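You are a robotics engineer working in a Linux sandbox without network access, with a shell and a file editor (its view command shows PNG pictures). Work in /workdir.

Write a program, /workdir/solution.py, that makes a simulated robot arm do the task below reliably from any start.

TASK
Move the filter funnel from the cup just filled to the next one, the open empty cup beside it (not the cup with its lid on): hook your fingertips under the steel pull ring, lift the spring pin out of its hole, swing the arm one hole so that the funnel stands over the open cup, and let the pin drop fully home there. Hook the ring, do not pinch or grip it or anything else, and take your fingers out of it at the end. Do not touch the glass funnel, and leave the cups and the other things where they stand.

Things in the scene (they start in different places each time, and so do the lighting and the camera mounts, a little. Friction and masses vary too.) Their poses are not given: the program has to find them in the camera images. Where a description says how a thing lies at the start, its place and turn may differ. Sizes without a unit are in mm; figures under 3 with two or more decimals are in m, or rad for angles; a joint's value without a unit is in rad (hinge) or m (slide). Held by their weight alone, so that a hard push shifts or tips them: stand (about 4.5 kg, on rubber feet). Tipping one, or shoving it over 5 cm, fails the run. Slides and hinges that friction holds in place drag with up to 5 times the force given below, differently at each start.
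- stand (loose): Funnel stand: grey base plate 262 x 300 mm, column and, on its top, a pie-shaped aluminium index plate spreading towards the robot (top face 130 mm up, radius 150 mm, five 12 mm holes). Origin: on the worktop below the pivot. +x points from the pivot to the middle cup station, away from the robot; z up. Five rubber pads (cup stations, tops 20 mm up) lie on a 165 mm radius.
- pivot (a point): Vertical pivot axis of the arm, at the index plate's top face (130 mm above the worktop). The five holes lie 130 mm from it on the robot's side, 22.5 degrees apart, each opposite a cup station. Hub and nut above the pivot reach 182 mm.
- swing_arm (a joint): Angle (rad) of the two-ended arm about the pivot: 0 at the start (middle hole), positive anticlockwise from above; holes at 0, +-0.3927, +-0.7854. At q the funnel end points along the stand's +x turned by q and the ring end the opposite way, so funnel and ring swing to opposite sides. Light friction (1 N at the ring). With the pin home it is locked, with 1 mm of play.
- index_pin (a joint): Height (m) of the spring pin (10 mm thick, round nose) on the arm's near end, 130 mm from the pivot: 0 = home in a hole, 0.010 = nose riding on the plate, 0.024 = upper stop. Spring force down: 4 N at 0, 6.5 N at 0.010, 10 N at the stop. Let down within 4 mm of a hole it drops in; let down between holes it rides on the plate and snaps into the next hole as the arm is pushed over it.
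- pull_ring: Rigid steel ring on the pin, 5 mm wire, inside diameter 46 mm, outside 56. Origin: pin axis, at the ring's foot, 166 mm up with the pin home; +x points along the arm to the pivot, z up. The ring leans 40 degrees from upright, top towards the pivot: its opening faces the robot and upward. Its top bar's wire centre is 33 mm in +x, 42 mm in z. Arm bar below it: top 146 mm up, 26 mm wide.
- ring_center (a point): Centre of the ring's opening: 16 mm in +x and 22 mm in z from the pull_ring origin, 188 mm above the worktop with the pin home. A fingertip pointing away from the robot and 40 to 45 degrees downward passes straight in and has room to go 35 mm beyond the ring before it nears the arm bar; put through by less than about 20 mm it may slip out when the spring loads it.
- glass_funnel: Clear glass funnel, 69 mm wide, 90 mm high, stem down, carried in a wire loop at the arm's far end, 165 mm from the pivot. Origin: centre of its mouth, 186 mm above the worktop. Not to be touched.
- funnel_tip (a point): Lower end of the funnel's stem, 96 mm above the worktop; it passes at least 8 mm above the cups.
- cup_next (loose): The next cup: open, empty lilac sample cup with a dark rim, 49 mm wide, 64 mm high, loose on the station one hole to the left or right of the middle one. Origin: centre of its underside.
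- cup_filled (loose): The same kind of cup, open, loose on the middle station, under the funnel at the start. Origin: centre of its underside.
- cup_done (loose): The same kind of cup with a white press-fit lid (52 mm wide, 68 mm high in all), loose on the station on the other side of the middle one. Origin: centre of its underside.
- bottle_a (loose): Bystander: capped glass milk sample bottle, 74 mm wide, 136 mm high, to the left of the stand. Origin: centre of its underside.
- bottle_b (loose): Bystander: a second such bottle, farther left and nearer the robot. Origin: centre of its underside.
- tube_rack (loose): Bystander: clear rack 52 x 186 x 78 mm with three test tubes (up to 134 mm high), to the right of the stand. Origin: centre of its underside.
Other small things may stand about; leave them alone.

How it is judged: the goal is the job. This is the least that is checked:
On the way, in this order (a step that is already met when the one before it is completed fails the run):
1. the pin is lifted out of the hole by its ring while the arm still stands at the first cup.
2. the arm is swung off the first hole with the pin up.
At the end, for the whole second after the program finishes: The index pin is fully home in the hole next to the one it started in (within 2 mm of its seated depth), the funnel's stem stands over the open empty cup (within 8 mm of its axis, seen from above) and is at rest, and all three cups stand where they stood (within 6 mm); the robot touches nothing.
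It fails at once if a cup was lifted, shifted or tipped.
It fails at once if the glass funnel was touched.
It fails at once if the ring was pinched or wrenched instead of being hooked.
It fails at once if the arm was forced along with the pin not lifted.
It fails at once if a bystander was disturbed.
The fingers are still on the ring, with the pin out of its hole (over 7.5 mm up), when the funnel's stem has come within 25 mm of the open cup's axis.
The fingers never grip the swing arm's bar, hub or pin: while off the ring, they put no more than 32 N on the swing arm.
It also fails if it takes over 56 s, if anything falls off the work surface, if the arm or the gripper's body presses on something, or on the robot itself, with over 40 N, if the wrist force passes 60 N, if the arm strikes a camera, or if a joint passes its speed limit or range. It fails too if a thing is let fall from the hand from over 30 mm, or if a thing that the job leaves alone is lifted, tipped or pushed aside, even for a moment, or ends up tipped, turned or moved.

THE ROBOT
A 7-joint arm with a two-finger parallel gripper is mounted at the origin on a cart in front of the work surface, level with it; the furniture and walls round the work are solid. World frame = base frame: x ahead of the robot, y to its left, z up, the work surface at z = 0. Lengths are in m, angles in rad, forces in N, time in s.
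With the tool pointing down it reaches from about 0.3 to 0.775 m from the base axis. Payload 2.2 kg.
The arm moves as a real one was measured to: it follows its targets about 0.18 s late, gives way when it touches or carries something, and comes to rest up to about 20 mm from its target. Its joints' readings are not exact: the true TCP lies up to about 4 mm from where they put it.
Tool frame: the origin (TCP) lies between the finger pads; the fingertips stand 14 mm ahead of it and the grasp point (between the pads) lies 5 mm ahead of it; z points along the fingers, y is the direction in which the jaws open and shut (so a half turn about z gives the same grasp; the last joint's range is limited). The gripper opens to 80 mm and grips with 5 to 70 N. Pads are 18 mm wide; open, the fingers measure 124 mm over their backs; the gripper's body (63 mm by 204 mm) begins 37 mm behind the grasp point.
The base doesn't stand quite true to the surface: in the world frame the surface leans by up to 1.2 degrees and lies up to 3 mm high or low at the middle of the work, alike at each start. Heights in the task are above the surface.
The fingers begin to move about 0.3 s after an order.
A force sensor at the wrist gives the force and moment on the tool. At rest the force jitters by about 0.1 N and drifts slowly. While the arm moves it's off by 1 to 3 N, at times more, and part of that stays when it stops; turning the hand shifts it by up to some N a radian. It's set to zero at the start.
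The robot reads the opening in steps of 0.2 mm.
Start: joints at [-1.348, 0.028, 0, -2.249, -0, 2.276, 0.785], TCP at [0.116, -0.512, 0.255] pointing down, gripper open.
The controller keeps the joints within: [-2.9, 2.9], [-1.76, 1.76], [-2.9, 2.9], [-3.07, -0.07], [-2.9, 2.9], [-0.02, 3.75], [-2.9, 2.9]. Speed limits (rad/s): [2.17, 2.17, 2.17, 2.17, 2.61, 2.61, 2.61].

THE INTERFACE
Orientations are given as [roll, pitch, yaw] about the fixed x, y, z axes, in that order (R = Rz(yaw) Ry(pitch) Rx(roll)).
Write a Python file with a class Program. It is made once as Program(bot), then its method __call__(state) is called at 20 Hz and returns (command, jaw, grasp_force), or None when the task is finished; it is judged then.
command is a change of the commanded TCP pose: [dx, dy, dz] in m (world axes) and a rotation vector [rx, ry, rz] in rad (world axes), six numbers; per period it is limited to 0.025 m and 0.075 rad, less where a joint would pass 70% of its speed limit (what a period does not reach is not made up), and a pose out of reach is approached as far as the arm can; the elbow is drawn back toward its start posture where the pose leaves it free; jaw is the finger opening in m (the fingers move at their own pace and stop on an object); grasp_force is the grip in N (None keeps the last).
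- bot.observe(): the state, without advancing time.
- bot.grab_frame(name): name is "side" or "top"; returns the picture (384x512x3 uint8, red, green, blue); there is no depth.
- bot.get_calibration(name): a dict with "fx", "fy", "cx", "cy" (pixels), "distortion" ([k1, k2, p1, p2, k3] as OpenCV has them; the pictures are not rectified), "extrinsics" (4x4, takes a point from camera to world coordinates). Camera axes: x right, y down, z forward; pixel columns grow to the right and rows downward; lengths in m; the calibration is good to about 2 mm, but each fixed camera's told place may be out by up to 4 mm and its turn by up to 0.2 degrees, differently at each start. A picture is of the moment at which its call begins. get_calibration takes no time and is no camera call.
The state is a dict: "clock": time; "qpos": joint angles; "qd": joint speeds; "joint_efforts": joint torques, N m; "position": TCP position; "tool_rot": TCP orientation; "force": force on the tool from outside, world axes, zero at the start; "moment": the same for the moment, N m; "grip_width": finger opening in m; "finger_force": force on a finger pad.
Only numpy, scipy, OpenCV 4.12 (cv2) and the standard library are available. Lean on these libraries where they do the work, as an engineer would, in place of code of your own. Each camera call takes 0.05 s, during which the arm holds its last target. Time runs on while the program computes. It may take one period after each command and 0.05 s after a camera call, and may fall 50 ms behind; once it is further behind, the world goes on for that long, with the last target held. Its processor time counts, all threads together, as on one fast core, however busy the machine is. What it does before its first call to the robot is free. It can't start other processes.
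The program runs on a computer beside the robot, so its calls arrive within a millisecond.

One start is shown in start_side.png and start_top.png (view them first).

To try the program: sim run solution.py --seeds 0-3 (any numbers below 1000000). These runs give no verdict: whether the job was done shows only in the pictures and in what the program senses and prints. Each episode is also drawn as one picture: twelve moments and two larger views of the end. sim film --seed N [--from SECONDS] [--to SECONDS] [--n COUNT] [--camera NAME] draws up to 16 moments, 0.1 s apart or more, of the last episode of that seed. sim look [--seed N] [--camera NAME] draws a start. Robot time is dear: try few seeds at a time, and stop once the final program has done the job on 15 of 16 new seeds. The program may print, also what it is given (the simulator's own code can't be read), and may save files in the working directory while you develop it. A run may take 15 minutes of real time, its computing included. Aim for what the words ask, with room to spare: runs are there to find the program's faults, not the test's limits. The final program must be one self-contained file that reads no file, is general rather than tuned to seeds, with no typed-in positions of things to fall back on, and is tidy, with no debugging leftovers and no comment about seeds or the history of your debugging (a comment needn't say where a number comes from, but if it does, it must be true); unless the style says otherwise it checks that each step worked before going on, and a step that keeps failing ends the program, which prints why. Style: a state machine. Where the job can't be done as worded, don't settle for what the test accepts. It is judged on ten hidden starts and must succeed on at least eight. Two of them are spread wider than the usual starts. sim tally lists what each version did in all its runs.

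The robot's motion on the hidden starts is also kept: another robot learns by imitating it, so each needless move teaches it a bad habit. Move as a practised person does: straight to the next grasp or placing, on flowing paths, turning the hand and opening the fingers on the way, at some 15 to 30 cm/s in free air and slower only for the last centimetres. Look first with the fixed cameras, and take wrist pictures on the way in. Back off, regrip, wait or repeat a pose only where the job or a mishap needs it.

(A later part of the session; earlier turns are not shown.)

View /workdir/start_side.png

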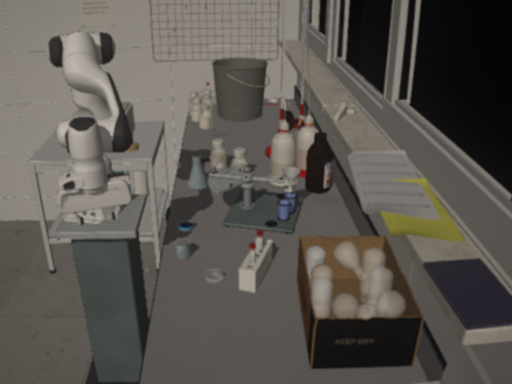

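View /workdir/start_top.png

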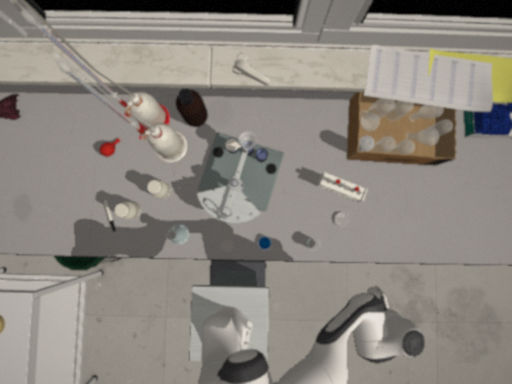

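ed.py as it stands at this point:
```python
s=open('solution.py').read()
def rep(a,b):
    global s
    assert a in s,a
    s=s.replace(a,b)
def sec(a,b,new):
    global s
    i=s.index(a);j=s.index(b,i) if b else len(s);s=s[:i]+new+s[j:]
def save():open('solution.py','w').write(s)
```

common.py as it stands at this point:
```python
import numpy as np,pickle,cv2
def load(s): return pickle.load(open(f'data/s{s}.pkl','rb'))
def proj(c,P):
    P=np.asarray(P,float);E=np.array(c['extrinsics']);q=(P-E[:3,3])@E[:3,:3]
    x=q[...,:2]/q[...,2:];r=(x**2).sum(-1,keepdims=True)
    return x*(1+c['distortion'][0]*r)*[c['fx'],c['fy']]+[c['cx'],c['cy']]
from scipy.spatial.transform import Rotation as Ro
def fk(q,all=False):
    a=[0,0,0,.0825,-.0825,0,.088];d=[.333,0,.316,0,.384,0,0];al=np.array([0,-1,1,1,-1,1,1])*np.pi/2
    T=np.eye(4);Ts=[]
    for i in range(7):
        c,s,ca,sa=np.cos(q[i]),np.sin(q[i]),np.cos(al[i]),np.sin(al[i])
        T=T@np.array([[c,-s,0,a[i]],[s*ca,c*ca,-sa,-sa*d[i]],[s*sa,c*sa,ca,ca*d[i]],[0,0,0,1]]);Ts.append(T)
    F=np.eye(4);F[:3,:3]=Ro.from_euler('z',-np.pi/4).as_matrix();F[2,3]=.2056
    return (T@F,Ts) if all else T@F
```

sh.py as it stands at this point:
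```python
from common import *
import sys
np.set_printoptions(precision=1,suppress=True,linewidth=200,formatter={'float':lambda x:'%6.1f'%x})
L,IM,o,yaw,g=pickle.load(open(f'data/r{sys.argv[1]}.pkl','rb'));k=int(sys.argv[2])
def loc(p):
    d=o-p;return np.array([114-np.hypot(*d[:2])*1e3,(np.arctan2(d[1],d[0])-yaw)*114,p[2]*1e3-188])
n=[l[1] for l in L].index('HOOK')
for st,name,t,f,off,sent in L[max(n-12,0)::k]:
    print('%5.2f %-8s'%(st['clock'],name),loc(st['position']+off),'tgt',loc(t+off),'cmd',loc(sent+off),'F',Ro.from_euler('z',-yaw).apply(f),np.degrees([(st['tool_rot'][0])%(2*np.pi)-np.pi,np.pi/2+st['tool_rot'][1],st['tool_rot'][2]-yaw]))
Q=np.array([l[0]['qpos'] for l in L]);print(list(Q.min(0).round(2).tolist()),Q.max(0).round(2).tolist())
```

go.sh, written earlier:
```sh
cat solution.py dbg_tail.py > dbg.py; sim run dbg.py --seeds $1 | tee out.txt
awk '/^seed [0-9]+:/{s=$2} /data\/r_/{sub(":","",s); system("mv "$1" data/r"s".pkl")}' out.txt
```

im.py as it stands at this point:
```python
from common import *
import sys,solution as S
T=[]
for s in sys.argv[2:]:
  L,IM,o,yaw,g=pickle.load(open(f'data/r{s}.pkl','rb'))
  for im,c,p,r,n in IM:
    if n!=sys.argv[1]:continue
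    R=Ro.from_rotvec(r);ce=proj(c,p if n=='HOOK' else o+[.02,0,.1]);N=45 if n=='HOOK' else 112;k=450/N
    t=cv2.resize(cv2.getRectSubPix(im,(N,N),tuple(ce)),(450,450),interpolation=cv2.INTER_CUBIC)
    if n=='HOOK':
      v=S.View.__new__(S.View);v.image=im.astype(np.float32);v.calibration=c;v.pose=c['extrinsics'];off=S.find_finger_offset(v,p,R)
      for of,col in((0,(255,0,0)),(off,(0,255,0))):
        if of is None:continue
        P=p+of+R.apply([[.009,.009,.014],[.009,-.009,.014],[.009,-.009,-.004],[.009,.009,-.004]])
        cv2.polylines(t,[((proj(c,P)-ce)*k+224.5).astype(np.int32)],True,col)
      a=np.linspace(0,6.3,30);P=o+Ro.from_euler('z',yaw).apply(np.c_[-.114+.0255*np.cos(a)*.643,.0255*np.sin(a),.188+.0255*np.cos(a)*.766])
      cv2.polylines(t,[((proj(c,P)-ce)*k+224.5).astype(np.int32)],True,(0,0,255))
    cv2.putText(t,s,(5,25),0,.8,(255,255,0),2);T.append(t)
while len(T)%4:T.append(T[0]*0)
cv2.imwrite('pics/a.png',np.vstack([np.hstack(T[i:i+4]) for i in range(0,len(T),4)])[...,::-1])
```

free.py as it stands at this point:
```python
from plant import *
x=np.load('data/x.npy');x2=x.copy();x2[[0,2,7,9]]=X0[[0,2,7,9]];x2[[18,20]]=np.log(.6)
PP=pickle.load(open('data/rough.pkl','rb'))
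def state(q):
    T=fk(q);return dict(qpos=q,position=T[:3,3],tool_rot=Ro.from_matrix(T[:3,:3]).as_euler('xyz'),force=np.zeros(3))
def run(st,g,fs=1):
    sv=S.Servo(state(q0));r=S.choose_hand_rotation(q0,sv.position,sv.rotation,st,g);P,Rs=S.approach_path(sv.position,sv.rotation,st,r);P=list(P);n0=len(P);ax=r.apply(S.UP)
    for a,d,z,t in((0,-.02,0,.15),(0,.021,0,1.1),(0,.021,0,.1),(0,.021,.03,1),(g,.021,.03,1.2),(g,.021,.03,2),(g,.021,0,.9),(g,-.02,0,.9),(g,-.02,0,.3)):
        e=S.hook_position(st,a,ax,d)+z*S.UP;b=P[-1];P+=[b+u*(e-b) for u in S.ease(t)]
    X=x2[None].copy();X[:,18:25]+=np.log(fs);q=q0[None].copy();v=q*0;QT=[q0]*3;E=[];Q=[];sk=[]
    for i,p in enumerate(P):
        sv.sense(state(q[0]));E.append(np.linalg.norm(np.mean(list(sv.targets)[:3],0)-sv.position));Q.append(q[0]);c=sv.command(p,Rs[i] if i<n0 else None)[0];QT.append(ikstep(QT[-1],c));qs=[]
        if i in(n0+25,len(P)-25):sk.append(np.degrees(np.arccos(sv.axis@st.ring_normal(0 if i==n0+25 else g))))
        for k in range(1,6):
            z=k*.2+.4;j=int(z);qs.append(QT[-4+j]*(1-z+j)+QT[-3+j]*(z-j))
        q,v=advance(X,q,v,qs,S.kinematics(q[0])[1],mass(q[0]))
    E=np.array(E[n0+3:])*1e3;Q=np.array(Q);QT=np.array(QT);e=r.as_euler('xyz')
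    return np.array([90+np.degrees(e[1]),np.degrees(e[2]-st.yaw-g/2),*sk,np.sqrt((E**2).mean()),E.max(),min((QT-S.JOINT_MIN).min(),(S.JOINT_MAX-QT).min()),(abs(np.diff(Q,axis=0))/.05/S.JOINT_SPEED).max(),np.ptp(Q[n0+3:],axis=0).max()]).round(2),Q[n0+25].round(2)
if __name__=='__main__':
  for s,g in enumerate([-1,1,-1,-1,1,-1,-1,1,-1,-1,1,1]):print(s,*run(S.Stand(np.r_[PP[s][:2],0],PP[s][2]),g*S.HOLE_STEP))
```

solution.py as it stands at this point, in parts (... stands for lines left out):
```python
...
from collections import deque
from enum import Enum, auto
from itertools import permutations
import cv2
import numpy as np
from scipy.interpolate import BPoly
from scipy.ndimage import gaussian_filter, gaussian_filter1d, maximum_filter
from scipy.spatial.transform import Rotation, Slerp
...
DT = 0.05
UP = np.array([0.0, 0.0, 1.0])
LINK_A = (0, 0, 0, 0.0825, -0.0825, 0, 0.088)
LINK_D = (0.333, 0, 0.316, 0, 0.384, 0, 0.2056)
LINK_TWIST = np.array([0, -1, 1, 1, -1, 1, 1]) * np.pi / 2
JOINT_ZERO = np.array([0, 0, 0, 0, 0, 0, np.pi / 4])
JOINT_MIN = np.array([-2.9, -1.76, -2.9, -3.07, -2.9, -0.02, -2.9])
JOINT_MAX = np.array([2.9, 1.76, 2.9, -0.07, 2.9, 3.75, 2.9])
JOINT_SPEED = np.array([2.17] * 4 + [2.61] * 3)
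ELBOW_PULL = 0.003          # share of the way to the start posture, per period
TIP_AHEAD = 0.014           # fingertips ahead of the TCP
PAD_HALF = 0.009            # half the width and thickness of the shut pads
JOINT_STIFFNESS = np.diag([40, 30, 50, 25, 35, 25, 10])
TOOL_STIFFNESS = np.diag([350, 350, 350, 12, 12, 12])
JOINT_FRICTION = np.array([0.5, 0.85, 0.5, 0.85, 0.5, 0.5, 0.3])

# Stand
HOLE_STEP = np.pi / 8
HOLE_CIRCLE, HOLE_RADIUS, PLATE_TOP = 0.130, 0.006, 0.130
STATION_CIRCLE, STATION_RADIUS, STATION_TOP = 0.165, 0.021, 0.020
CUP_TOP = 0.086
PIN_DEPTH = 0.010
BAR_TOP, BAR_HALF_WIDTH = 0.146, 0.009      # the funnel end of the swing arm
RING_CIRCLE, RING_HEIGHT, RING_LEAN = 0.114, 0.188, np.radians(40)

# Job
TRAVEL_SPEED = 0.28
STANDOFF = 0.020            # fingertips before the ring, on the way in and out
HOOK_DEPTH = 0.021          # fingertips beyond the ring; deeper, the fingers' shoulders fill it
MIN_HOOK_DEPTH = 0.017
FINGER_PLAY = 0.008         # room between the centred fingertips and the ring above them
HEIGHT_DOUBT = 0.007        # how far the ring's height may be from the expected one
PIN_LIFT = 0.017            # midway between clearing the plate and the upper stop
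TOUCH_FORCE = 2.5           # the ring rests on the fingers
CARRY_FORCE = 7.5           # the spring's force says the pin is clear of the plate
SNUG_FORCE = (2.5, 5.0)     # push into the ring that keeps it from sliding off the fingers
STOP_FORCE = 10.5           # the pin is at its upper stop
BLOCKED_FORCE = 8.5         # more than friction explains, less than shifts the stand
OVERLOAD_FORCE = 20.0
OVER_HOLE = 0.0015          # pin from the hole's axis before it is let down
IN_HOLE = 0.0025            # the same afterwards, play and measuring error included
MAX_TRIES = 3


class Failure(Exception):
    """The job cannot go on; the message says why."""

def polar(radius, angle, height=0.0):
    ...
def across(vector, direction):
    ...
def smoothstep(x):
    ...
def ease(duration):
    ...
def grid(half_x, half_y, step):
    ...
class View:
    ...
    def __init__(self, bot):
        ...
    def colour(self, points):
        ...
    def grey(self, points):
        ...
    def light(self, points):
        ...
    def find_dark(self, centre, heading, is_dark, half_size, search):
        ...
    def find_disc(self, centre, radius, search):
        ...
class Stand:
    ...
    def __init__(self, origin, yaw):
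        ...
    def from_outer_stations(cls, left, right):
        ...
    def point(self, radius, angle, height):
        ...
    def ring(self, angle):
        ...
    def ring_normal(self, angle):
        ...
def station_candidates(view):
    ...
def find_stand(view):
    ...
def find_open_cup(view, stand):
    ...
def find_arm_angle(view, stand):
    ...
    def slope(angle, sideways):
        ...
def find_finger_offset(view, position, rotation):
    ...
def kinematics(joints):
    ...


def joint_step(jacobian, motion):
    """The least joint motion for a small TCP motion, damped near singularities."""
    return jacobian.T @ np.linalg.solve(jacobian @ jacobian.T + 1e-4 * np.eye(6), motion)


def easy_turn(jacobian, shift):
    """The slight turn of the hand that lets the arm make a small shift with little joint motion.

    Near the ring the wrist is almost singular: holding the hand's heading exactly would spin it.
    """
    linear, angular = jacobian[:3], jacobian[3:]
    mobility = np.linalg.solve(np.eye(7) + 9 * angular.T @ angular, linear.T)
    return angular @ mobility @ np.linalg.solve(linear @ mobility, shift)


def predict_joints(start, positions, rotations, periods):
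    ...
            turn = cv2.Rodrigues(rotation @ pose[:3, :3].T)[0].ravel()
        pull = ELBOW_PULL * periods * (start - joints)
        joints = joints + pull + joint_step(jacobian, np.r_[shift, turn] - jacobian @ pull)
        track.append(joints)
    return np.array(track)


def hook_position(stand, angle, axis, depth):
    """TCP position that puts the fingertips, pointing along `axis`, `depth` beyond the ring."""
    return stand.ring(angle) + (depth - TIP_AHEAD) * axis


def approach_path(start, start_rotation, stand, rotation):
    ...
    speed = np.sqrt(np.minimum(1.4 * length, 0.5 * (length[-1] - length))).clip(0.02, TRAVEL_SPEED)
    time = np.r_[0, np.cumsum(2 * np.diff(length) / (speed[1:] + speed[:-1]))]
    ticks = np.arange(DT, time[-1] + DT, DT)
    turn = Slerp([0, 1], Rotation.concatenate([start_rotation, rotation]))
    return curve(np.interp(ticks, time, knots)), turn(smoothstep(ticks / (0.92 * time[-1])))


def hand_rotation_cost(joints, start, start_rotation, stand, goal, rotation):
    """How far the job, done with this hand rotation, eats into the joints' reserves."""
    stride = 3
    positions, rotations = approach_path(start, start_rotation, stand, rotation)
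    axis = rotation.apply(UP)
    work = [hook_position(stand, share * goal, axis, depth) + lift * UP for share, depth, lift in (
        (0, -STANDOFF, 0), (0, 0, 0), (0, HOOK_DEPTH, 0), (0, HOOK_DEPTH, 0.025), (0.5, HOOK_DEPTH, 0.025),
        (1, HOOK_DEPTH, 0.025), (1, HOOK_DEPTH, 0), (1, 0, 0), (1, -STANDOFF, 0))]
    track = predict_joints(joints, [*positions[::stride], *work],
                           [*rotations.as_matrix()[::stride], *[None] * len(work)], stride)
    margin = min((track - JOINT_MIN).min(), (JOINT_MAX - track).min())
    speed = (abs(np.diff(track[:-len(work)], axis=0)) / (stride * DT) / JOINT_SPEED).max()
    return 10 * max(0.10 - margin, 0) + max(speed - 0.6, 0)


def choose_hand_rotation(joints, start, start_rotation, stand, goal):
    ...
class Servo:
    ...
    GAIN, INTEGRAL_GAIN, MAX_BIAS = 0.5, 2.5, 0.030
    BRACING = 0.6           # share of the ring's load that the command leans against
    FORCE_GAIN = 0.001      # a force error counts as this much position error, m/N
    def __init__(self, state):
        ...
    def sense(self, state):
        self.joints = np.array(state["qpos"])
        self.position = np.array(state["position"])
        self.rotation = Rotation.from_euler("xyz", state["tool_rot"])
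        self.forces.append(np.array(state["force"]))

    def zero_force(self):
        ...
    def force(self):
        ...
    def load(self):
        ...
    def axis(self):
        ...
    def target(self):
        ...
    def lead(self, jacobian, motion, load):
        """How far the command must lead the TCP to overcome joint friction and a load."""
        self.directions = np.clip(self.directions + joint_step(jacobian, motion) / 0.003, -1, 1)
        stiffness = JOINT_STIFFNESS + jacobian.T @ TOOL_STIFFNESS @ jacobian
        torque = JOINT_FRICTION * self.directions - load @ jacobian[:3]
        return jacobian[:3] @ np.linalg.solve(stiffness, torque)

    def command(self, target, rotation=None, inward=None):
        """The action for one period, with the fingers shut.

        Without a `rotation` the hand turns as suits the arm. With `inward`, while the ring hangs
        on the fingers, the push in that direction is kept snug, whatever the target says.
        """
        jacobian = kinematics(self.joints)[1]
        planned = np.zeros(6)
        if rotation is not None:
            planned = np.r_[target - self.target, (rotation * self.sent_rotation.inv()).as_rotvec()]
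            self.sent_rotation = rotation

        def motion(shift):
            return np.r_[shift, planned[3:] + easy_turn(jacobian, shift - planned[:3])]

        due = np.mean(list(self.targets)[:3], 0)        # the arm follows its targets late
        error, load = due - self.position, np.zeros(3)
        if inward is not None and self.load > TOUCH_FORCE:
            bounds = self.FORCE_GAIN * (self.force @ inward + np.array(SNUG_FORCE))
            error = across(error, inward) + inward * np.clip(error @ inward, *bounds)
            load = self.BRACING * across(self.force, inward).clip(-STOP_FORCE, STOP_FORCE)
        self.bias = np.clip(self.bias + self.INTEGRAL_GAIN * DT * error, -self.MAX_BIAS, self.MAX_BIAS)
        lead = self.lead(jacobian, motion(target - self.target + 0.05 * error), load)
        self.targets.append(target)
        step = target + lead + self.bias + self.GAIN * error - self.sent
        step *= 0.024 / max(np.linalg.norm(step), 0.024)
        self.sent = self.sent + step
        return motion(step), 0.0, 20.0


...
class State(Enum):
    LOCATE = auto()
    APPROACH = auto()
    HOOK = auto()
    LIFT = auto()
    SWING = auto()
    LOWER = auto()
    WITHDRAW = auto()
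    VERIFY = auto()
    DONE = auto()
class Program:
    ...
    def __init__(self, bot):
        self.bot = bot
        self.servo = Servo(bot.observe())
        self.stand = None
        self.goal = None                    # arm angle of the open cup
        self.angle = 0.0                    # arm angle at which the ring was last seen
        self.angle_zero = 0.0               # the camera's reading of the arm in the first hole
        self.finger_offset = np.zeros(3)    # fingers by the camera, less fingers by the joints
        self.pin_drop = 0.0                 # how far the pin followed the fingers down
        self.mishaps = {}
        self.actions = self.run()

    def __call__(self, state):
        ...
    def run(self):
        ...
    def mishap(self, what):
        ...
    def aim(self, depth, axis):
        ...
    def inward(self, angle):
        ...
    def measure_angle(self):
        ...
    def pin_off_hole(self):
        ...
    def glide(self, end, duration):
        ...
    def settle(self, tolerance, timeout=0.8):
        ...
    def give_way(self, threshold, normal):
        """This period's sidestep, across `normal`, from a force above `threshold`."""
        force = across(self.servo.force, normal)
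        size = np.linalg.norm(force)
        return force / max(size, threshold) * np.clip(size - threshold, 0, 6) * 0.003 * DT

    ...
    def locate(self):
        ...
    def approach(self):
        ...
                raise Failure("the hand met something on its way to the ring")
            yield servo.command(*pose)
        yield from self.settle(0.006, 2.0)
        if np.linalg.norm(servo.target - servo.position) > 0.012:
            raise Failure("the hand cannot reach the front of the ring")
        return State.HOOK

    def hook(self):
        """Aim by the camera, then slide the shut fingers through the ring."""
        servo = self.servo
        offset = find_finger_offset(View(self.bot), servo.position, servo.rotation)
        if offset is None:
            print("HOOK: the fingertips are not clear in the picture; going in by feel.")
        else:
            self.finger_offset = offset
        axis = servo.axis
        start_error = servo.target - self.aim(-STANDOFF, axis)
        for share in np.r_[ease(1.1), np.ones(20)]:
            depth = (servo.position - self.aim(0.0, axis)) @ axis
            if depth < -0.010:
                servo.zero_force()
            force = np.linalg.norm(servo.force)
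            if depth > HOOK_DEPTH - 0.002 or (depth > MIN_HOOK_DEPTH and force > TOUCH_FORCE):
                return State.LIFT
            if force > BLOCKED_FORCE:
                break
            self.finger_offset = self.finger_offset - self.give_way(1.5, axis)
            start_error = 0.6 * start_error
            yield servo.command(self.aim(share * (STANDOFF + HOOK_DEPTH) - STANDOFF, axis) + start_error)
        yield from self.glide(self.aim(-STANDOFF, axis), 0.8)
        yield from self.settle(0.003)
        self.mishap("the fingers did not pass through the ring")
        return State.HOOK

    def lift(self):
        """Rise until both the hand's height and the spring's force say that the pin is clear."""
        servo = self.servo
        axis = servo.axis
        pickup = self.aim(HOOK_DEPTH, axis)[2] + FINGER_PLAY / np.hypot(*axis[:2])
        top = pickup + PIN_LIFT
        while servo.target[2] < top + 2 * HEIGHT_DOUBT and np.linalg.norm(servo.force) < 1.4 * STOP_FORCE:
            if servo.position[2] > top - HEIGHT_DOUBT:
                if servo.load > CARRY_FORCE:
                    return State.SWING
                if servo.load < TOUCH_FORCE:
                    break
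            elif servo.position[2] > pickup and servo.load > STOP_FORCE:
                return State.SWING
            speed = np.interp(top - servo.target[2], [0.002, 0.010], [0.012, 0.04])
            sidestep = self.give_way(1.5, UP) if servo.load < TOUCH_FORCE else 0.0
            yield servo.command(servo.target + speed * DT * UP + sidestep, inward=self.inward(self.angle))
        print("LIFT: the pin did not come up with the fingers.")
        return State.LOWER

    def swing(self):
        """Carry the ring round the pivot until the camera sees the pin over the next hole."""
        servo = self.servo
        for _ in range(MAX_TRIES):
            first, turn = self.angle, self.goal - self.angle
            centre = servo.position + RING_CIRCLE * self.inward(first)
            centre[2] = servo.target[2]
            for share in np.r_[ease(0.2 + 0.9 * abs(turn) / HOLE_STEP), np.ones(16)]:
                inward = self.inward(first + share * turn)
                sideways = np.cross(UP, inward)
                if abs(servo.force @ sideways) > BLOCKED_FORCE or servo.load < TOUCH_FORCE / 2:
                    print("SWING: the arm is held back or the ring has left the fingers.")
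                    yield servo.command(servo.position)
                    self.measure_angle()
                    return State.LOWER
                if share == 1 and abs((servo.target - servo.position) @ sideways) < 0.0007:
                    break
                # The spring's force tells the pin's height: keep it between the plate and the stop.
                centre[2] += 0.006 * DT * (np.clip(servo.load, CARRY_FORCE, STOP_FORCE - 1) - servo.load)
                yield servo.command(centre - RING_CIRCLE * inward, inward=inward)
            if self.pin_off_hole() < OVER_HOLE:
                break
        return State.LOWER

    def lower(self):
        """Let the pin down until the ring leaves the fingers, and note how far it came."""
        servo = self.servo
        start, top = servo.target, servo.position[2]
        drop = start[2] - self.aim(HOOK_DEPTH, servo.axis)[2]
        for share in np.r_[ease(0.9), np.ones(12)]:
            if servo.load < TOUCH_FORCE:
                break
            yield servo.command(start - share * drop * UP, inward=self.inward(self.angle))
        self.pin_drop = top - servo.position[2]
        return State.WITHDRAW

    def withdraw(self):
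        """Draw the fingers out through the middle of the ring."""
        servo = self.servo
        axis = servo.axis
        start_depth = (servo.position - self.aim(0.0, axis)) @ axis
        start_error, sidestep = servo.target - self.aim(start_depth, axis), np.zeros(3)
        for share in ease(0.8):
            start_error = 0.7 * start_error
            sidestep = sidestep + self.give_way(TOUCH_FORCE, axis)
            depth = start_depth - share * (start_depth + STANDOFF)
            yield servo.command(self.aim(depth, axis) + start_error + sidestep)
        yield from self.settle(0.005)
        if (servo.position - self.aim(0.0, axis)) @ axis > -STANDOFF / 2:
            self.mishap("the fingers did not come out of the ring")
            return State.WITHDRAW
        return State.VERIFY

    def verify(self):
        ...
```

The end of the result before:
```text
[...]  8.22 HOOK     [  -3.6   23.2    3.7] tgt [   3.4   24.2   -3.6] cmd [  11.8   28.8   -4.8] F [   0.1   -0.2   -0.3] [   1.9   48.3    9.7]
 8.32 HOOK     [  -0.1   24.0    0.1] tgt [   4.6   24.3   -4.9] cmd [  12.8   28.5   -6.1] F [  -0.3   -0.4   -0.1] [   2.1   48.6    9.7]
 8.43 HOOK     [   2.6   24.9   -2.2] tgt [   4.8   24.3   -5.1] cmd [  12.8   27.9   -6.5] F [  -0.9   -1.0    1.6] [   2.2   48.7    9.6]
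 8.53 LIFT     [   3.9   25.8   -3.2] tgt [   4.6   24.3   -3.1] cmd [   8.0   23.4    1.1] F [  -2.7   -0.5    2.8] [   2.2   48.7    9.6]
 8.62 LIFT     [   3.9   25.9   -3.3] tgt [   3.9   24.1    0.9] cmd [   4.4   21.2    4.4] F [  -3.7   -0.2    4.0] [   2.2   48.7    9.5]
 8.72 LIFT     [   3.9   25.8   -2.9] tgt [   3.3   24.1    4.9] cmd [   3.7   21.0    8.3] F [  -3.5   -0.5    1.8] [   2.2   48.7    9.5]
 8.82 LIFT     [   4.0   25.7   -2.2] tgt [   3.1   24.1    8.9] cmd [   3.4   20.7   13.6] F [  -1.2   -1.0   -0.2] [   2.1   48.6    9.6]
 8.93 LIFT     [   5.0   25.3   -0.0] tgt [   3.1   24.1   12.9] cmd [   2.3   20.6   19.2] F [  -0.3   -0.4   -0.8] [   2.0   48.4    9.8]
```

```bash
cd /workdir; python3 - <<'E'
from ed import *
sec("def easy_turn","def hook_position",'''def easy_turn(jacobian, shift, wish):
    """The hand's turn during a small shift: as near to `wish` as modest joint motion allows.

    Near the ring the wrist is almost singular: holding the hand's heading exactly would spin it.
    """
    linear, angular = jacobian[:3], jacobian[3:]
    mobility = np.linalg.inv(np.eye(7) + TURN_WEIGHT * angular.T @ angular)
    joints = TURN_WEIGHT * mobility @ angular.T @ wish
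    joints += mobility @ linear.T @ np.linalg.solve(linear @ mobility @ linear.T, shift - linear @ joints)
    return angular @ joints


''')
rep("TIP_AHEAD = ","TURN_WEIGHT = 25            # weight of an error in the hand's turn against joint motion\nREADING_DELAY = 0.04        # the joints' readings trail the pictures\nTIP_AHEAD = ")
sec("def hand_rotation_cost","# ------",'''def rehearse(servo, stand, goal, rotation):
    """Go through the job in thought; return a cost for skewed fingers and hard-pressed joints."""
    stride = 3
    track = [servo.joints]

    def advance(position, matrix=None, swing=0.0):
        pose, jacobian = kinematics(track[-1])
        shift = position - pose[:3, 3]
        if matrix is None:
            turn = easy_turn(jacobian, shift, swing * UP)
        else:
            turn = cv2.Rodrigues(matrix @ pose[:3, :3].T)[0].ravel()
        pull = ELBOW_PULL * stride * (track[0] - track[-1])
        track.append(track[-1] + pull + joint_step(jacobian, np.r_[shift, turn] - jacobian @ pull))

    positions, rotations = approach_path(servo.position, servo.rotation, stand, rotation)
    for pose in zip(positions[::stride], rotations.as_matrix()[::stride]):
        advance(*pose)
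    speed = (abs(np.diff(track, axis=0)) / (stride * DT) / JOINT_SPEED).max()
    axis = rotation.apply(UP)
    for depth in (-STANDOFF, 0.0, HOOK_DEPTH):
        advance(hook_position(stand, 0.0, axis, depth))
    for angle in np.linspace(0.0, goal, 6):
        advance(hook_position(stand, angle, axis, HOOK_DEPTH) + PIN_LIFT * UP, swing=goal / 5 if angle else 0.0)
    last_axis = kinematics(track[-1])[0][:3, 2]
    for depth in (HOOK_DEPTH, 0.0, -STANDOFF):
        advance(hook_position(stand, goal, last_axis, depth))
    margin = min((np.array(track) - JOINT_MIN).min(), (JOINT_MAX - np.array(track)).min())
    first_skew = np.linalg.norm(axis - stand.ring_normal(0.0))
    last_skew = np.linalg.norm(last_axis - stand.ring_normal(goal))
    return np.hypot(0.7 * first_skew, last_skew) + 5 * max(0.10 - margin, 0) + max(speed - 0.6, 0)


def choose_hand_rotation(servo, stand, goal):
    """The hand's rotation for entering the ring: as square to it as the joints allow.

    The ring is near the base, where a hand that points outwards folds the elbow and the
    wrist almost to their limits; pointing it more steeply or a little aside unfolds them.
    """
    options = [Rotation.from_euler("xyz", [np.pi, dip - np.pi / 2, stand.yaw + ahead * goal])
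               for dip in np.radians([43, 46, 49, 52, 55, 59]) for ahead in (0.1, 0.35, 0.6, 0.85)]
    return min(options, key=lambda rotation: rehearse(servo, stand, goal, rotation))


''')
rep("def command(self, target, rotation=None, inward=None):","def command(self, target, rotation=None, swing=0.0, inward=None):")
sec("        Without a `rotation`",'        """',"""        Without a `rotation` the hand turns by `swing` about the vertical, as far as suits the arm.
        With `inward`, while the fingers are in the ring, the push in that direction is kept snug.
""")
rep("shift - planned[:3])]","shift - planned[:3], swing * UP)]")
rep("if inward is not None and self.load > TOUCH_FORCE:","if inward is not None:")
rep("""        self.position = np.array(state["position"])
""","""        self.joint_speeds = np.array(state["qd"])
        self.position = np.array(state["position"])
""")
rep("    @property\n    def axis","""    @property
    def velocity(self):
        return kinematics(self.joints)[1][:3] @ self.joint_speeds

    @property
    def axis""")
sec("HOOK_DEPTH = ","MAX_TRIES",'''HOOK_DEPTH = 0.023          # fingertips beyond the ring when the tapered fingers fill it
HOOK_RANGE = (0.016, 0.033)  # the same, as far as the camera and the joints can tell
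PIN_LIFT = 0.017            # midway between clearing the plate and the upper stop
SEAT_FORCE = 3.0            # the fingers sit in the ring
SNUG_FORCE = (3.0, 5.5)     # push towards the pivot that keeps the ring on the fingers
TOUCH_FORCE = 2.5           # the ring rests on the fingers
CARRY_FORCE = 7.5           # the spring's force says the pin is clear of the plate
STOP_FORCE = 10.5           # the pin is at its upper stop
BLOCKED_FORCE = 8.5         # more than friction explains, less than shifts the stand
OVERLOAD_FORCE = 20.0
OVER_HOLE = 0.0025          # pin from the hole's axis before it is let down
IN_HOLE = 0.003             # the same afterwards: play and measuring error
''')
sec("    def hook(","    def withdraw",'''    def hook(self):
        """Aim by the camera, then slide the shut fingers into the ring until they sit in it."""
        servo = self.servo
        position = servo.position + READING_DELAY * servo.velocity
        offset = find_finger_offset(View(self.bot), position, servo.rotation)
        if offset is None:
            print("HOOK: the fingertips are not clear in the picture; going in by feel.")
        else:
            self.finger_offset = offset
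        axis = servo.axis
        start_error = servo.target - self.aim(-STANDOFF, axis)
        reach = -STANDOFF
        while reach < HOOK_RANGE[1] + 0.003:
            depth = (servo.position - self.aim(0.0, axis)) @ axis
            if depth < -0.006:
                servo.zero_force()
            if depth > HOOK_RANGE[0] and -servo.force @ axis > SEAT_FORCE:
                return State.LIFT
            if np.linalg.norm(servo.force) > BLOCKED_FORCE:
                break
            self.finger_offset = self.finger_offset - self.give_way(1.0, axis)
            reach += DT * np.interp(reach, [-STANDOFF, -0.012, 0.008, HOOK_DEPTH], [0.025, 0.055, 0.055, 0.015])
            start_error = 0.6 * start_error
            yield servo.command(self.aim(reach, axis) + start_error)
        yield from self.glide(self.aim(-STANDOFF, axis), 0.8)
        yield from self.settle(0.003)
        self.mishap("the fingers did not come to sit in the ring")
        return State.HOOK

    def lift(self):
        """Rise until both the way gone and the spring's force say that the pin is clear."""
        servo = self.servo
        self.seat = servo.position
        rise = 0.0
        while rise < 2 * PIN_LIFT and np.linalg.norm(servo.force) < 1.5 * STOP_FORCE:
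            risen = servo.position[2] - self.seat[2]
            if (risen > PIN_LIFT - 0.003 and servo.load > CARRY_FORCE) or (risen > PIN_DEPTH and servo.load > STOP_FORCE):
                return State.SWING
            if risen > PIN_LIFT and servo.load < TOUCH_FORCE:
                break
            rise += DT * np.interp(PIN_LIFT - rise, [0.0, 0.006], [0.012, 0.04])
            yield servo.command(self.seat + rise * UP, inward=self.inward(self.angle))
        print("LIFT: the pin did not come up with the fingers.")
        return State.LOWER

    def swing(self):
        """Carry the ring round the pivot, turning with it, until the pin is over the next hole."""
        servo = self.servo
        for _ in range(MAX_TRIES):
            first, turn = self.angle, self.goal - self.angle
            radius = (self.stand.origin - servo.position - self.finger_offset) @ self.inward(first)
            centre = servo.position + radius * self.inward(first)
            centre[2] = servo.target[2]
            shares = np.r_[ease(0.3 + abs(turn) / HOLE_STEP), np.ones(16)]
            for share, step in zip(shares, np.diff(shares, prepend=0.0)):
                inward = self.inward(first + share * turn)
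                sideways = np.cross(UP, inward)
                if abs(servo.force @ sideways) > BLOCKED_FORCE or servo.load < TOUCH_FORCE:
                    print("SWING: the arm is held back or the ring has left the fingers.")
                    yield servo.command(servo.position)
                    self.measure_angle()
                    return State.LOWER
                if share == 1 and (servo.position - servo.target) @ sideways * np.sign(turn) < 0.0005:
                    break
                # The spring's force tells the pin's height: keep it between the plate and the stop.
                centre[2] += 0.004 * DT * (np.clip(servo.load, CARRY_FORCE, STOP_FORCE - 1) - servo.load)
                yield servo.command(centre - radius * inward, swing=step * turn, inward=inward)
            if self.pin_off_hole() < OVER_HOLE:
                break
        return State.LOWER

    def lower(self):
        """Let the pin down, following it sideways into the hole, and note how far it came."""
        servo = self.servo
        inward = self.inward(self.angle)
        sideways = np.cross(UP, inward)
        top = servo.position[2]
        while servo.load > TOUCH_FORCE and servo.target[2] > self.seat[2] - PIN_DEPTH:
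            speed = np.interp(servo.target[2] - self.seat[2], [0.002, 0.010], [0.015, 0.045])
            sidestep = YIELD_RATE * (servo.force @ sideways) * sideways
            yield servo.command(servo.target + DT * (sidestep - speed * UP), inward=inward)
        self.pin_drop = top - servo.position[2]
        return State.WITHDRAW

''')
rep("* 0.003 * DT","* YIELD_RATE * DT")
rep("OVERLOAD_FORCE = 20.0\n","OVERLOAD_FORCE = 20.0\nYIELD_RATE = 0.003          # the hand gives way to a side force at this speed per newton\n")
rep("        self.pin_drop = 0.0 ","        self.seat = None                    # TCP position with the fingers in the resting ring\n        self.pin_drop = 0.0 ")
save()
E
sed -i 's/dict(qpos=q,/dict(qpos=q,qd=q*0,/; s/choose_hand_rotation(q0,sv.position,sv.rotation,/choose_hand_rotation(sv,/' free.py
cat > su.py <<'E'
from common import *
import sys,solution as S
np.set_printoptions(linewidth=200,formatter={'float':lambda x:'%5.1f'%x})
for s in sys.argv[1:]:
  L,IM,o,yaw,g=pickle.load(open(f'data/r{s}.pkl','rb'));N=[l[1] for l in L];sg=np.sign(g)
  def loc(n):
    l=L[N.index(n)];p=l[0]['position']+l[4];d=o-p;a=np.arctan2(d[1],d[0])-yaw;e=l[0]['tool_rot'];ax=Ro.from_euler('xyz',e).apply([0,0,1])
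    return np.array([114-np.hypot(*d[:2])*1e3,a*114*sg,p[2]*1e3-188,np.degrees(np.arctan2(ax[1],ax[0])-yaw-a)*sg,np.degrees(-np.arcsin(ax[2]))])
  def V(i):
    v=S.View.__new__(S.View);v.image=IM[i][0].astype(np.float32);v.calibration=IM[i][1];v.pose=IM[i][1]['extrinsics'];return v
  st=S.Stand(o,yaw);mv=[np.linalg.norm(np.subtract(*[V(i).find_disc(st.point(.165,a,.02),.021,.01)[0] for i in(0,-1)]))*1e3 for a in(.785,-.785)]
  try:
    F=np.array([Ro.from_euler('z',-np.arctan2(*(o-l[0]['position'])[1::-1])).apply(l[3]) for l in L if l[1]=='SWING']);Q=np.array([l[0]['qpos'] for l in L])
    print(s,'seat',loc('LIFT'),'up',(loc('SWING')-loc('LIFT'))[[0,2]],'end',(loc('LOWER')-loc('LIFT'))[:3],'skew %.0f'%loc('LOWER')[3],'rel',(loc('WITHDRAW')-loc('LIFT'))[:3],'Ft %.1f'%abs(F[:,1]).max(),'Fz %.1f %.1f'%(-F[:,2].max(),-F[:,2].min()),'moved %.1f'%max(mv),'qm %.2f'%min((Q-S.JOINT_MIN).min(),(S.JOINT_MAX-Q).min()))
  except Exception as e:print(s,e)
E
bash go.sh 0-2; python3 su.py 0 1 2;python3 sh.py 1 2 | sed -n 12,66p
```

```text
seed 0: stopped at 0.05 s: the program stopped with an error, or used up its computing time (0.05 s)
  peaks (forces smoothed over 0.04 s; joint_speed as a share of its limit): {'wrist_N': 0.04, 'joint_speed': 0.0}
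  printed:
    Traceback (most recent call last):
      File "/workdir/dbg.py", line 668, in __call__
        r=super().__call__(st)
      File "/workdir/dbg.py", line 452, in __call__
        return next(self.actions, None)
      File "/workdir/dbg.py", line 461, in run
        self.state = yield from handlers[self.state]()
                     ^^^^^^^^^^^^^^^^^^^^^^^^^^^^^^^^^
      File "/workdir/dbg.py", line 531, in approach
        rotation = choose_hand_rotation(servo.joints, servo.position, servo.rotation, self.stand, self.goal)
    TypeError: choose_hand_rotation() takes 3 positional arguments but 5 were given
seed 1: stopped at 0.05 s: the program stopped with an error, or used up its computing time (0.05 s)
  peaks (forces smoothed over 0.04 s; joint_speed as a share of its limit): {'wrist_N': 0.04, 'joint_speed': 0.0}
  printed:
    Traceback (most recent call last):
      File "/workdir/dbg.py", line 668, in __call__
        r=super().__call__(st)
      File "/workdir/dbg.py", line 452, in __call__
        return next(self.actions, None)
      File "/workdir/dbg.py", line 461, in run
        self.state = yield from handlers[self.state]()
                     ^^^^^^^^^^^^^^^^^^^^^^^^^^^^^^^^^
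      File "/workdir/dbg.py", line 531, in approach
        rotation = choose_hand_rotation(servo.joints, servo.position, servo.rotation, self.stand, self.goal)
    TypeError: choose_hand_rotation() takes 3 positional arguments but 5 were given
seed 2: stopped at 0.05 s: the program stopped with an error, or used up its computing time (0.05 s)
  peaks (forces smoothed over 0.04 s; joint_speed as a share of its limit): {'wrist_N': 0.04, 'joint_speed': 0.0}
  printed:
    Traceback (most recent call last):
      File "/workdir/dbg.py", line 668, in __call__
        r=super().__call__(st)
      File "/workdir/dbg.py", line 452, in __call__
        return next(self.actions, None)
      File "/workdir/dbg.py", line 461, in run
        self.state = yield from handlers[self.state]()
                     ^^^^^^^^^^^^^^^^^^^^^^^^^^^^^^^^^
      File "/workdir/dbg.py", line 531, in approach
        rotation = choose_hand_rotation(servo.joints, servo.position, servo.rotation, self.stand, self.goal)
    TypeError: choose_hand_rotation() takes 3 positional arguments but 5 were given
3 run
0 seat [  3.8  -1.7  -4.9   5.3  49.7] up [  1.2  22.4] end [ -4.5  46.0  28.7] skew -23 rel [ -3.9  44.9  14.5] Ft 3.9 Fz 7.2 8.7 moved 0.5 qm 0.15
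1 seat [  3.6   0.1  -4.8  14.0  48.8] up [ -0.5  28.8] end [ -6.7  48.3  36.1] skew -16 rel [ -1.0  41.7  45.1] Ft 5.7 Fz 0.8 8.8 moved 2.9 qm 0.22
2 seat [  4.1  -1.5  -3.0   8.3  56.4] up [ -1.8  25.3] end [ -3.7  48.2  31.0] skew -18 rel [ -3.1  47.2  22.9] Ft 7.8 Fz 7.4 8.5 moved 2.1 qm 0.10
 3.38 HOOK     [ -19.8    4.3   22.1] tgt [  -9.1    1.7    9.8] cmd [   0.4    1.9    8.0] F [  -0.3    0.0    0.0] [   1.1   46.7    9.9]
 3.48 HOOK     [ -16.1    1.9   18.3] tgt [  -5.4    1.0    5.8] cmd [   4.5    2.0    3.4] F [   0.4    0.2    0.1] [   1.5   47.0   10.0]
 3.58 HOOK     [ -11.6   -0.4   13.5] tgt [  -1.9    0.4    2.0] cmd [   7.8    2.7   -0.4] F [  -0.1    0.4   -0.5] [   1.8   47.4   10.0]
 3.67 HOOK     [  -7.1   -1.5    8.3] tgt [   1.1   -0.2   -1.2] cmd [  10.4    3.0   -3.3] F [   0.3    0.1   -0.9] [   2.2   47.9   10.0]
 3.77 HOOK     [  -3.1   -1.2    3.4] tgt [   3.3   -0.7   -3.6] cmd [  12.3    2.6   -5.2] F [   0.7    0.5   -0.8] [   2.4   48.3   10.0]
 3.88 HOOK     [   0.1   -0.4   -0.7] tgt [   4.5   -1.0   -4.9] cmd [  13.4    1.7   -6.1] F [   0.3    0.1   -0.8] [   2.6   48.6    9.9]
 3.98 HOOK     [   2.6    0.1   -3.8] tgt [   4.7   -1.0   -5.1] cmd [  13.2    0.9   -5.6] F [   0.0   -0.1   -0.7] [   2.7   48.8    9.9]
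 4.08 LIFT     [   4.3   -0.1   -5.6] tgt [   4.7   -1.0   -1.1] cmd [   6.1   -1.4    5.0] F [  -0.9    0.4    0.4] [   2.8   49.0    9.8]
 4.17 LIFT     [   4.9   -0.9   -5.5] tgt [   4.7   -1.0    2.9] cmd [   3.7   -1.6    8.8] F [  -1.0    0.5    0.5] [   2.7   49.0    9.9]
 4.28 LIFT     [   5.2   -0.9   -4.4] tgt [   4.7   -1.0    6.9] cmd [   3.5   -1.6   13.4] F [  -0.8    0.6   -1.4] [   2.7   48.8   10.0]
 4.38 LIFT     [   5.6   -1.1   -2.3] tgt [   4.7   -1.0   10.9] cmd [   3.1   -1.5   19.1] F [  -0.5    0.7   -1.1] [   2.5   48.6   10.1]
 4.47 LIFT     [   6.2   -1.1    1.6] tgt [   4.7   -1.0   14.9] cmd [   2.4   -1.5   23.9] F [  -0.8    0.2   -1.9] [   2.3   48.1   10.3]
 4.58 LIFT     [   5.9   -1.4    5.6] tgt [   4.7   -1.0   18.2] cmd [   2.2   -1.3   28.1] F [   0.1    0.8   -2.0] [   2.1   47.7   10.5]
 4.67 LIFT     [   4.8   -1.9    9.3] tgt [   4.7   -1.0   20.5] cmd [   6.2    0.3   35.7] F [  -0.1    0.6   -4.2] [   1.7   47.4   10.7]
 4.78 LIFT     [   3.6   -2.0   11.9] tgt [   4.7   -1.0   22.0] cmd [   6.4    1.4   39.7] F [  -1.0    1.1   -4.9] [   1.4   47.2   11.1]
 4.88 LIFT     [   3.6   -1.6   15.2] tgt [   4.7   -1.0   23.2] cmd [   6.7    2.1   42.6] F [  -1.5    1.6   -5.7] [   1.1   47.2   11.3]
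 4.97 LIFT     [   3.5   -1.4   17.9] tgt [   4.7   -1.0   24.4] cmd [   7.4    1.8   45.0] F [  -1.9    1.3   -6.5] [   1.0   47.1   11.4]
 5.08 LIFT     [   3.4   -1.1   20.2] tgt [   4.7   -1.0   25.6] cmd [   7.9    1.9   46.9] F [  -2.0    1.5   -6.9] [   0.9   47.0   11.4]
 5.17 LIFT     [   3.2   -1.1   21.8] tgt [   4.7   -1.0   26.8] cmd [   8.3    2.2   48.5] F [  -2.0    1.6   -7.0] [   0.8   47.0   11.4]
 5.28 LIFT     [   3.1   -1.3   22.9] tgt [   4.7   -1.0   28.0] cmd [   8.9    2.8   50.6] F [  -2.0    1.9   -7.3] [   0.7   46.9   11.4]
 5.38 SWING    [   3.1   -1.2   24.0] tgt [   3.1   -0.9   28.6] cmd [   7.6    3.4   52.1] F [  -2.5    1.9   -7.6] [   0.7   46.9   11.5]
 5.47 SWING    [   3.1   -1.0   25.0] tgt [   3.2    1.2   28.6] cmd [  10.2    8.1   52.0] F [  -2.6    1.9   -7.9] [   0.6   46.9   11.5]
 5.58 SWING    [   2.9   -0.5   26.0] tgt [   3.2    4.9   28.6] cmd [  14.5   16.3   50.5] F [  -2.3    2.3   -8.0] [   0.5   46.9   11.5]
 5.67 SWING    [   2.5    1.5   26.3] tgt [   3.2    9.8   28.6] cmd [  16.6   23.1   49.2] F [  -1.6    2.7   -8.1] [   0.3   46.9   11.6]
 5.78 SWING    [   2.0    4.8   26.8] tgt [   3.3   15.6   28.6] cmd [  16.0   30.4   49.2] F [  -2.0    3.7   -7.7] [  -0.0   47.0   11.8]
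 5.88 SWING    [   2.1    7.8   27.9] tgt [   3.3   21.9   28.6] cmd [  15.1   39.0   49.1] F [  -2.9    4.1   -7.8] [  -0.4   47.0   12.1]
 5.97 SWING    [   2.0   10.8   28.6] tgt [   3.3   28.1   28.6] cmd [  13.9   49.3   49.5] F [  -3.5    5.2   -8.2] [  -0.7   46.9   12.3]
 6.08 SWING    [   1.6   15.9   29.0] tgt [   3.3   33.9   28.7] cmd [  13.0   57.0   48.5] F [  -4.5    4.9   -7.3] [  -0.9   46.9   12.4]
 6.17 SWING    [  -0.0   25.8   30.4] tgt [   3.3   38.9   30.1] cmd [  11.6   59.2   45.6] F [  -6.3    4.0   -4.0] [  -1.3   46.8   12.0]
 6.28 SWING    [   1.0   36.4   36.3] tgt [   1.0   36.4   36.3] cmd [   5.8   35.3   47.1] F [  -3.3    1.9   -0.8] [  -1.7   46.0   11.6]
 6.42 WITHDRAW [   4.7   45.3   43.5] tgt [  -8.6   29.2   27.2] cmd [  -6.5   24.2   30.6] F [  -0.1   -0.3   -0.0] [  -2.2   45.0   11.5]
 6.53 WITHDRAW [   4.1   41.9   40.8] tgt [ -14.0   26.0   23.3] cmd [ -12.2   22.8   27.1] F [   1.3   -0.5    0.4] [  -1.9   45.3   11.6]
 6.62 WITHDRAW [  -1.5   34.8   32.1] tgt [ -17.3   24.5   22.1] cmd [ -16.7   21.6   29.0] F [   0.3    0.1    0.8] [  -0.8   46.2   10.6]
 6.72 WITHDRAW [  -8.3   29.7   24.0] tgt [ -19.6   23.8   22.1] cmd [ -20.3   20.7   30.1] F [  -0.3   -0.3   -0.5] [  -0.0   47.1   10.1]
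 6.83 WITHDRAW [ -13.1   26.6   20.4] tgt [ -21.3   23.4   22.7] cmd [ -22.6   20.7   32.0] F [  -0.1    0.3   -1.1] [   0.3   47.5    9.8]
 6.92 WITHDRAW [ -16.1   24.8   20.9] tgt [ -22.6   23.2   23.5] cmd [ -24.4   21.0   32.8] F [   0.4    0.3   -0.7] [   0.4   47.5    9.8]
 7.03 WITHDRAW [ -18.2   24.0   23.4] tgt [ -23.4   23.1   24.1] cmd [ -25.9   21.3   32.3] F [   0.4    0.3   -0.2] [   0.2   47.2    9.9]
 7.12 WITHDRAW [ -20.3   23.9   25.8] tgt [ -23.8   23.0   24.3] cmd [ -26.5   21.0   31.0] F [   0.2    0.1    0.1] [   0.1   46.9    9.8]
 7.22 HOOK     [ -25.3   24.7   26.8] tgt [ -25.1   23.6   24.3] cmd [ -21.8   23.1   27.1] F [  -0.1   -0.1   -0.3] [   0.0   46.8    9.7]
 7.42 HOOK     [ -27.4   24.4   25.8] tgt [ -22.6   23.4   23.2] cmd [ -14.3   23.8   24.5] F [  -0.1   -0.1    0.1] [   0.1   46.9    9.5]
 7.53 HOOK     [ -26.2   23.1   25.8] tgt [ -19.8   23.4   20.8] cmd [ -11.3   23.6   21.7] F [  -0.0   -0.1    0.1] [   0.2   46.9    9.8]
 7.62 HOOK     [ -23.8   21.4   25.5] tgt [ -16.6   23.5   17.6] cmd [  -7.8   24.4   17.9] F [   0.0    0.2   -0.1] [   0.3   46.9   10.1]
 7.72 HOOK     [ -21.0   20.4   24.2] tgt [ -13.1   23.6   13.9] cmd [  -4.4   25.9   13.4] F [   0.3   -0.1    0.1] [   0.5   46.9   10.1]
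 7.83 HOOK     [ -18.0   20.1   21.6] tgt [  -9.2   23.7    9.8] cmd [  -0.8   27.2    8.6] F [  -0.2    0.3    0.3] [   0.7   47.1   10.0]
 7.92 HOOK     [ -14.7   20.6   17.8] tgt [  -5.5   23.8    5.8] cmd [   3.0   28.0    4.2] F [  -0.1   -0.3   -0.3] [   1.0   47.4   10.0]
 8.03 HOOK     [ -11.1   21.5   13.2] tgt [  -1.9   24.0    2.0] cmd [   6.5   28.5    0.3] F [   0.2    0.1   -0.1] [   1.3   47.7    9.9]
 8.12 HOOK     [  -7.4   22.4    8.2] tgt [   1.1   24.1   -1.2] cmd [   9.6   28.7   -2.7] F [   0.0    0.1   -0.3] [   1.6   48.0    9.8]
 8.22 HOOK     [  -3.6   23.2    3.7] tgt [   3.4   24.2   -3.6] cmd [  11.8   28.8   -4.8] F [   0.1   -0.2   -0.3] [   1.9   48.3    9.7]
 8.32 HOOK     [  -0.1   24.0    0.1] tgt [   4.6   24.3   -4.9] cmd [  12.8   28.5   -6.1] F [  -0.3   -0.4   -0.1] [   2.1   48.6    9.7]
 8.43 HOOK     [   2.6   24.9   -2.2] tgt [   4.8   24.3   -5.1] cmd [  12.8   27.9   -6.5] F [  -0.9   -1.0    1.6] [   2.2   48.7    9.6]
 8.53 LIFT     [   3.9   25.8   -3.2] tgt [   4.6   24.3   -3.1] cmd [   8.0   23.4    1.1] F [  -2.7   -0.5    2.8] [   2.2   48.7    9.6]
 8.62 LIFT     [   3.9   25.9   -3.3] tgt [   3.9   24.1    0.9] cmd [   4.4   21.2    4.4] F [  -3.7   -0.2    4.0] [   2.2   48.7    9.5]
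 8.72 LIFT     [   3.9   25.8   -2.9] tgt [   3.3   24.1    4.9] cmd [   3.7   21.0    8.3] F [  -3.5   -0.5    1.8] [   2.2   48.7    9.5]
 8.82 LIFT     [   4.0   25.7   -2.2] tgt [   3.1   24.1    8.9] cmd [   3.4   20.7   13.6] F [  -1.2   -1.0   -0.2] [   2.1   48.6    9.6]
 8.93 LIFT     [   5.0   25.3   -0.0] tgt [   3.1   24.1   12.9] cmd [   2.3   20.6   19.2] F [  -0.3   -0.4   -0.8] [   2.0   48.4    9.8]
```

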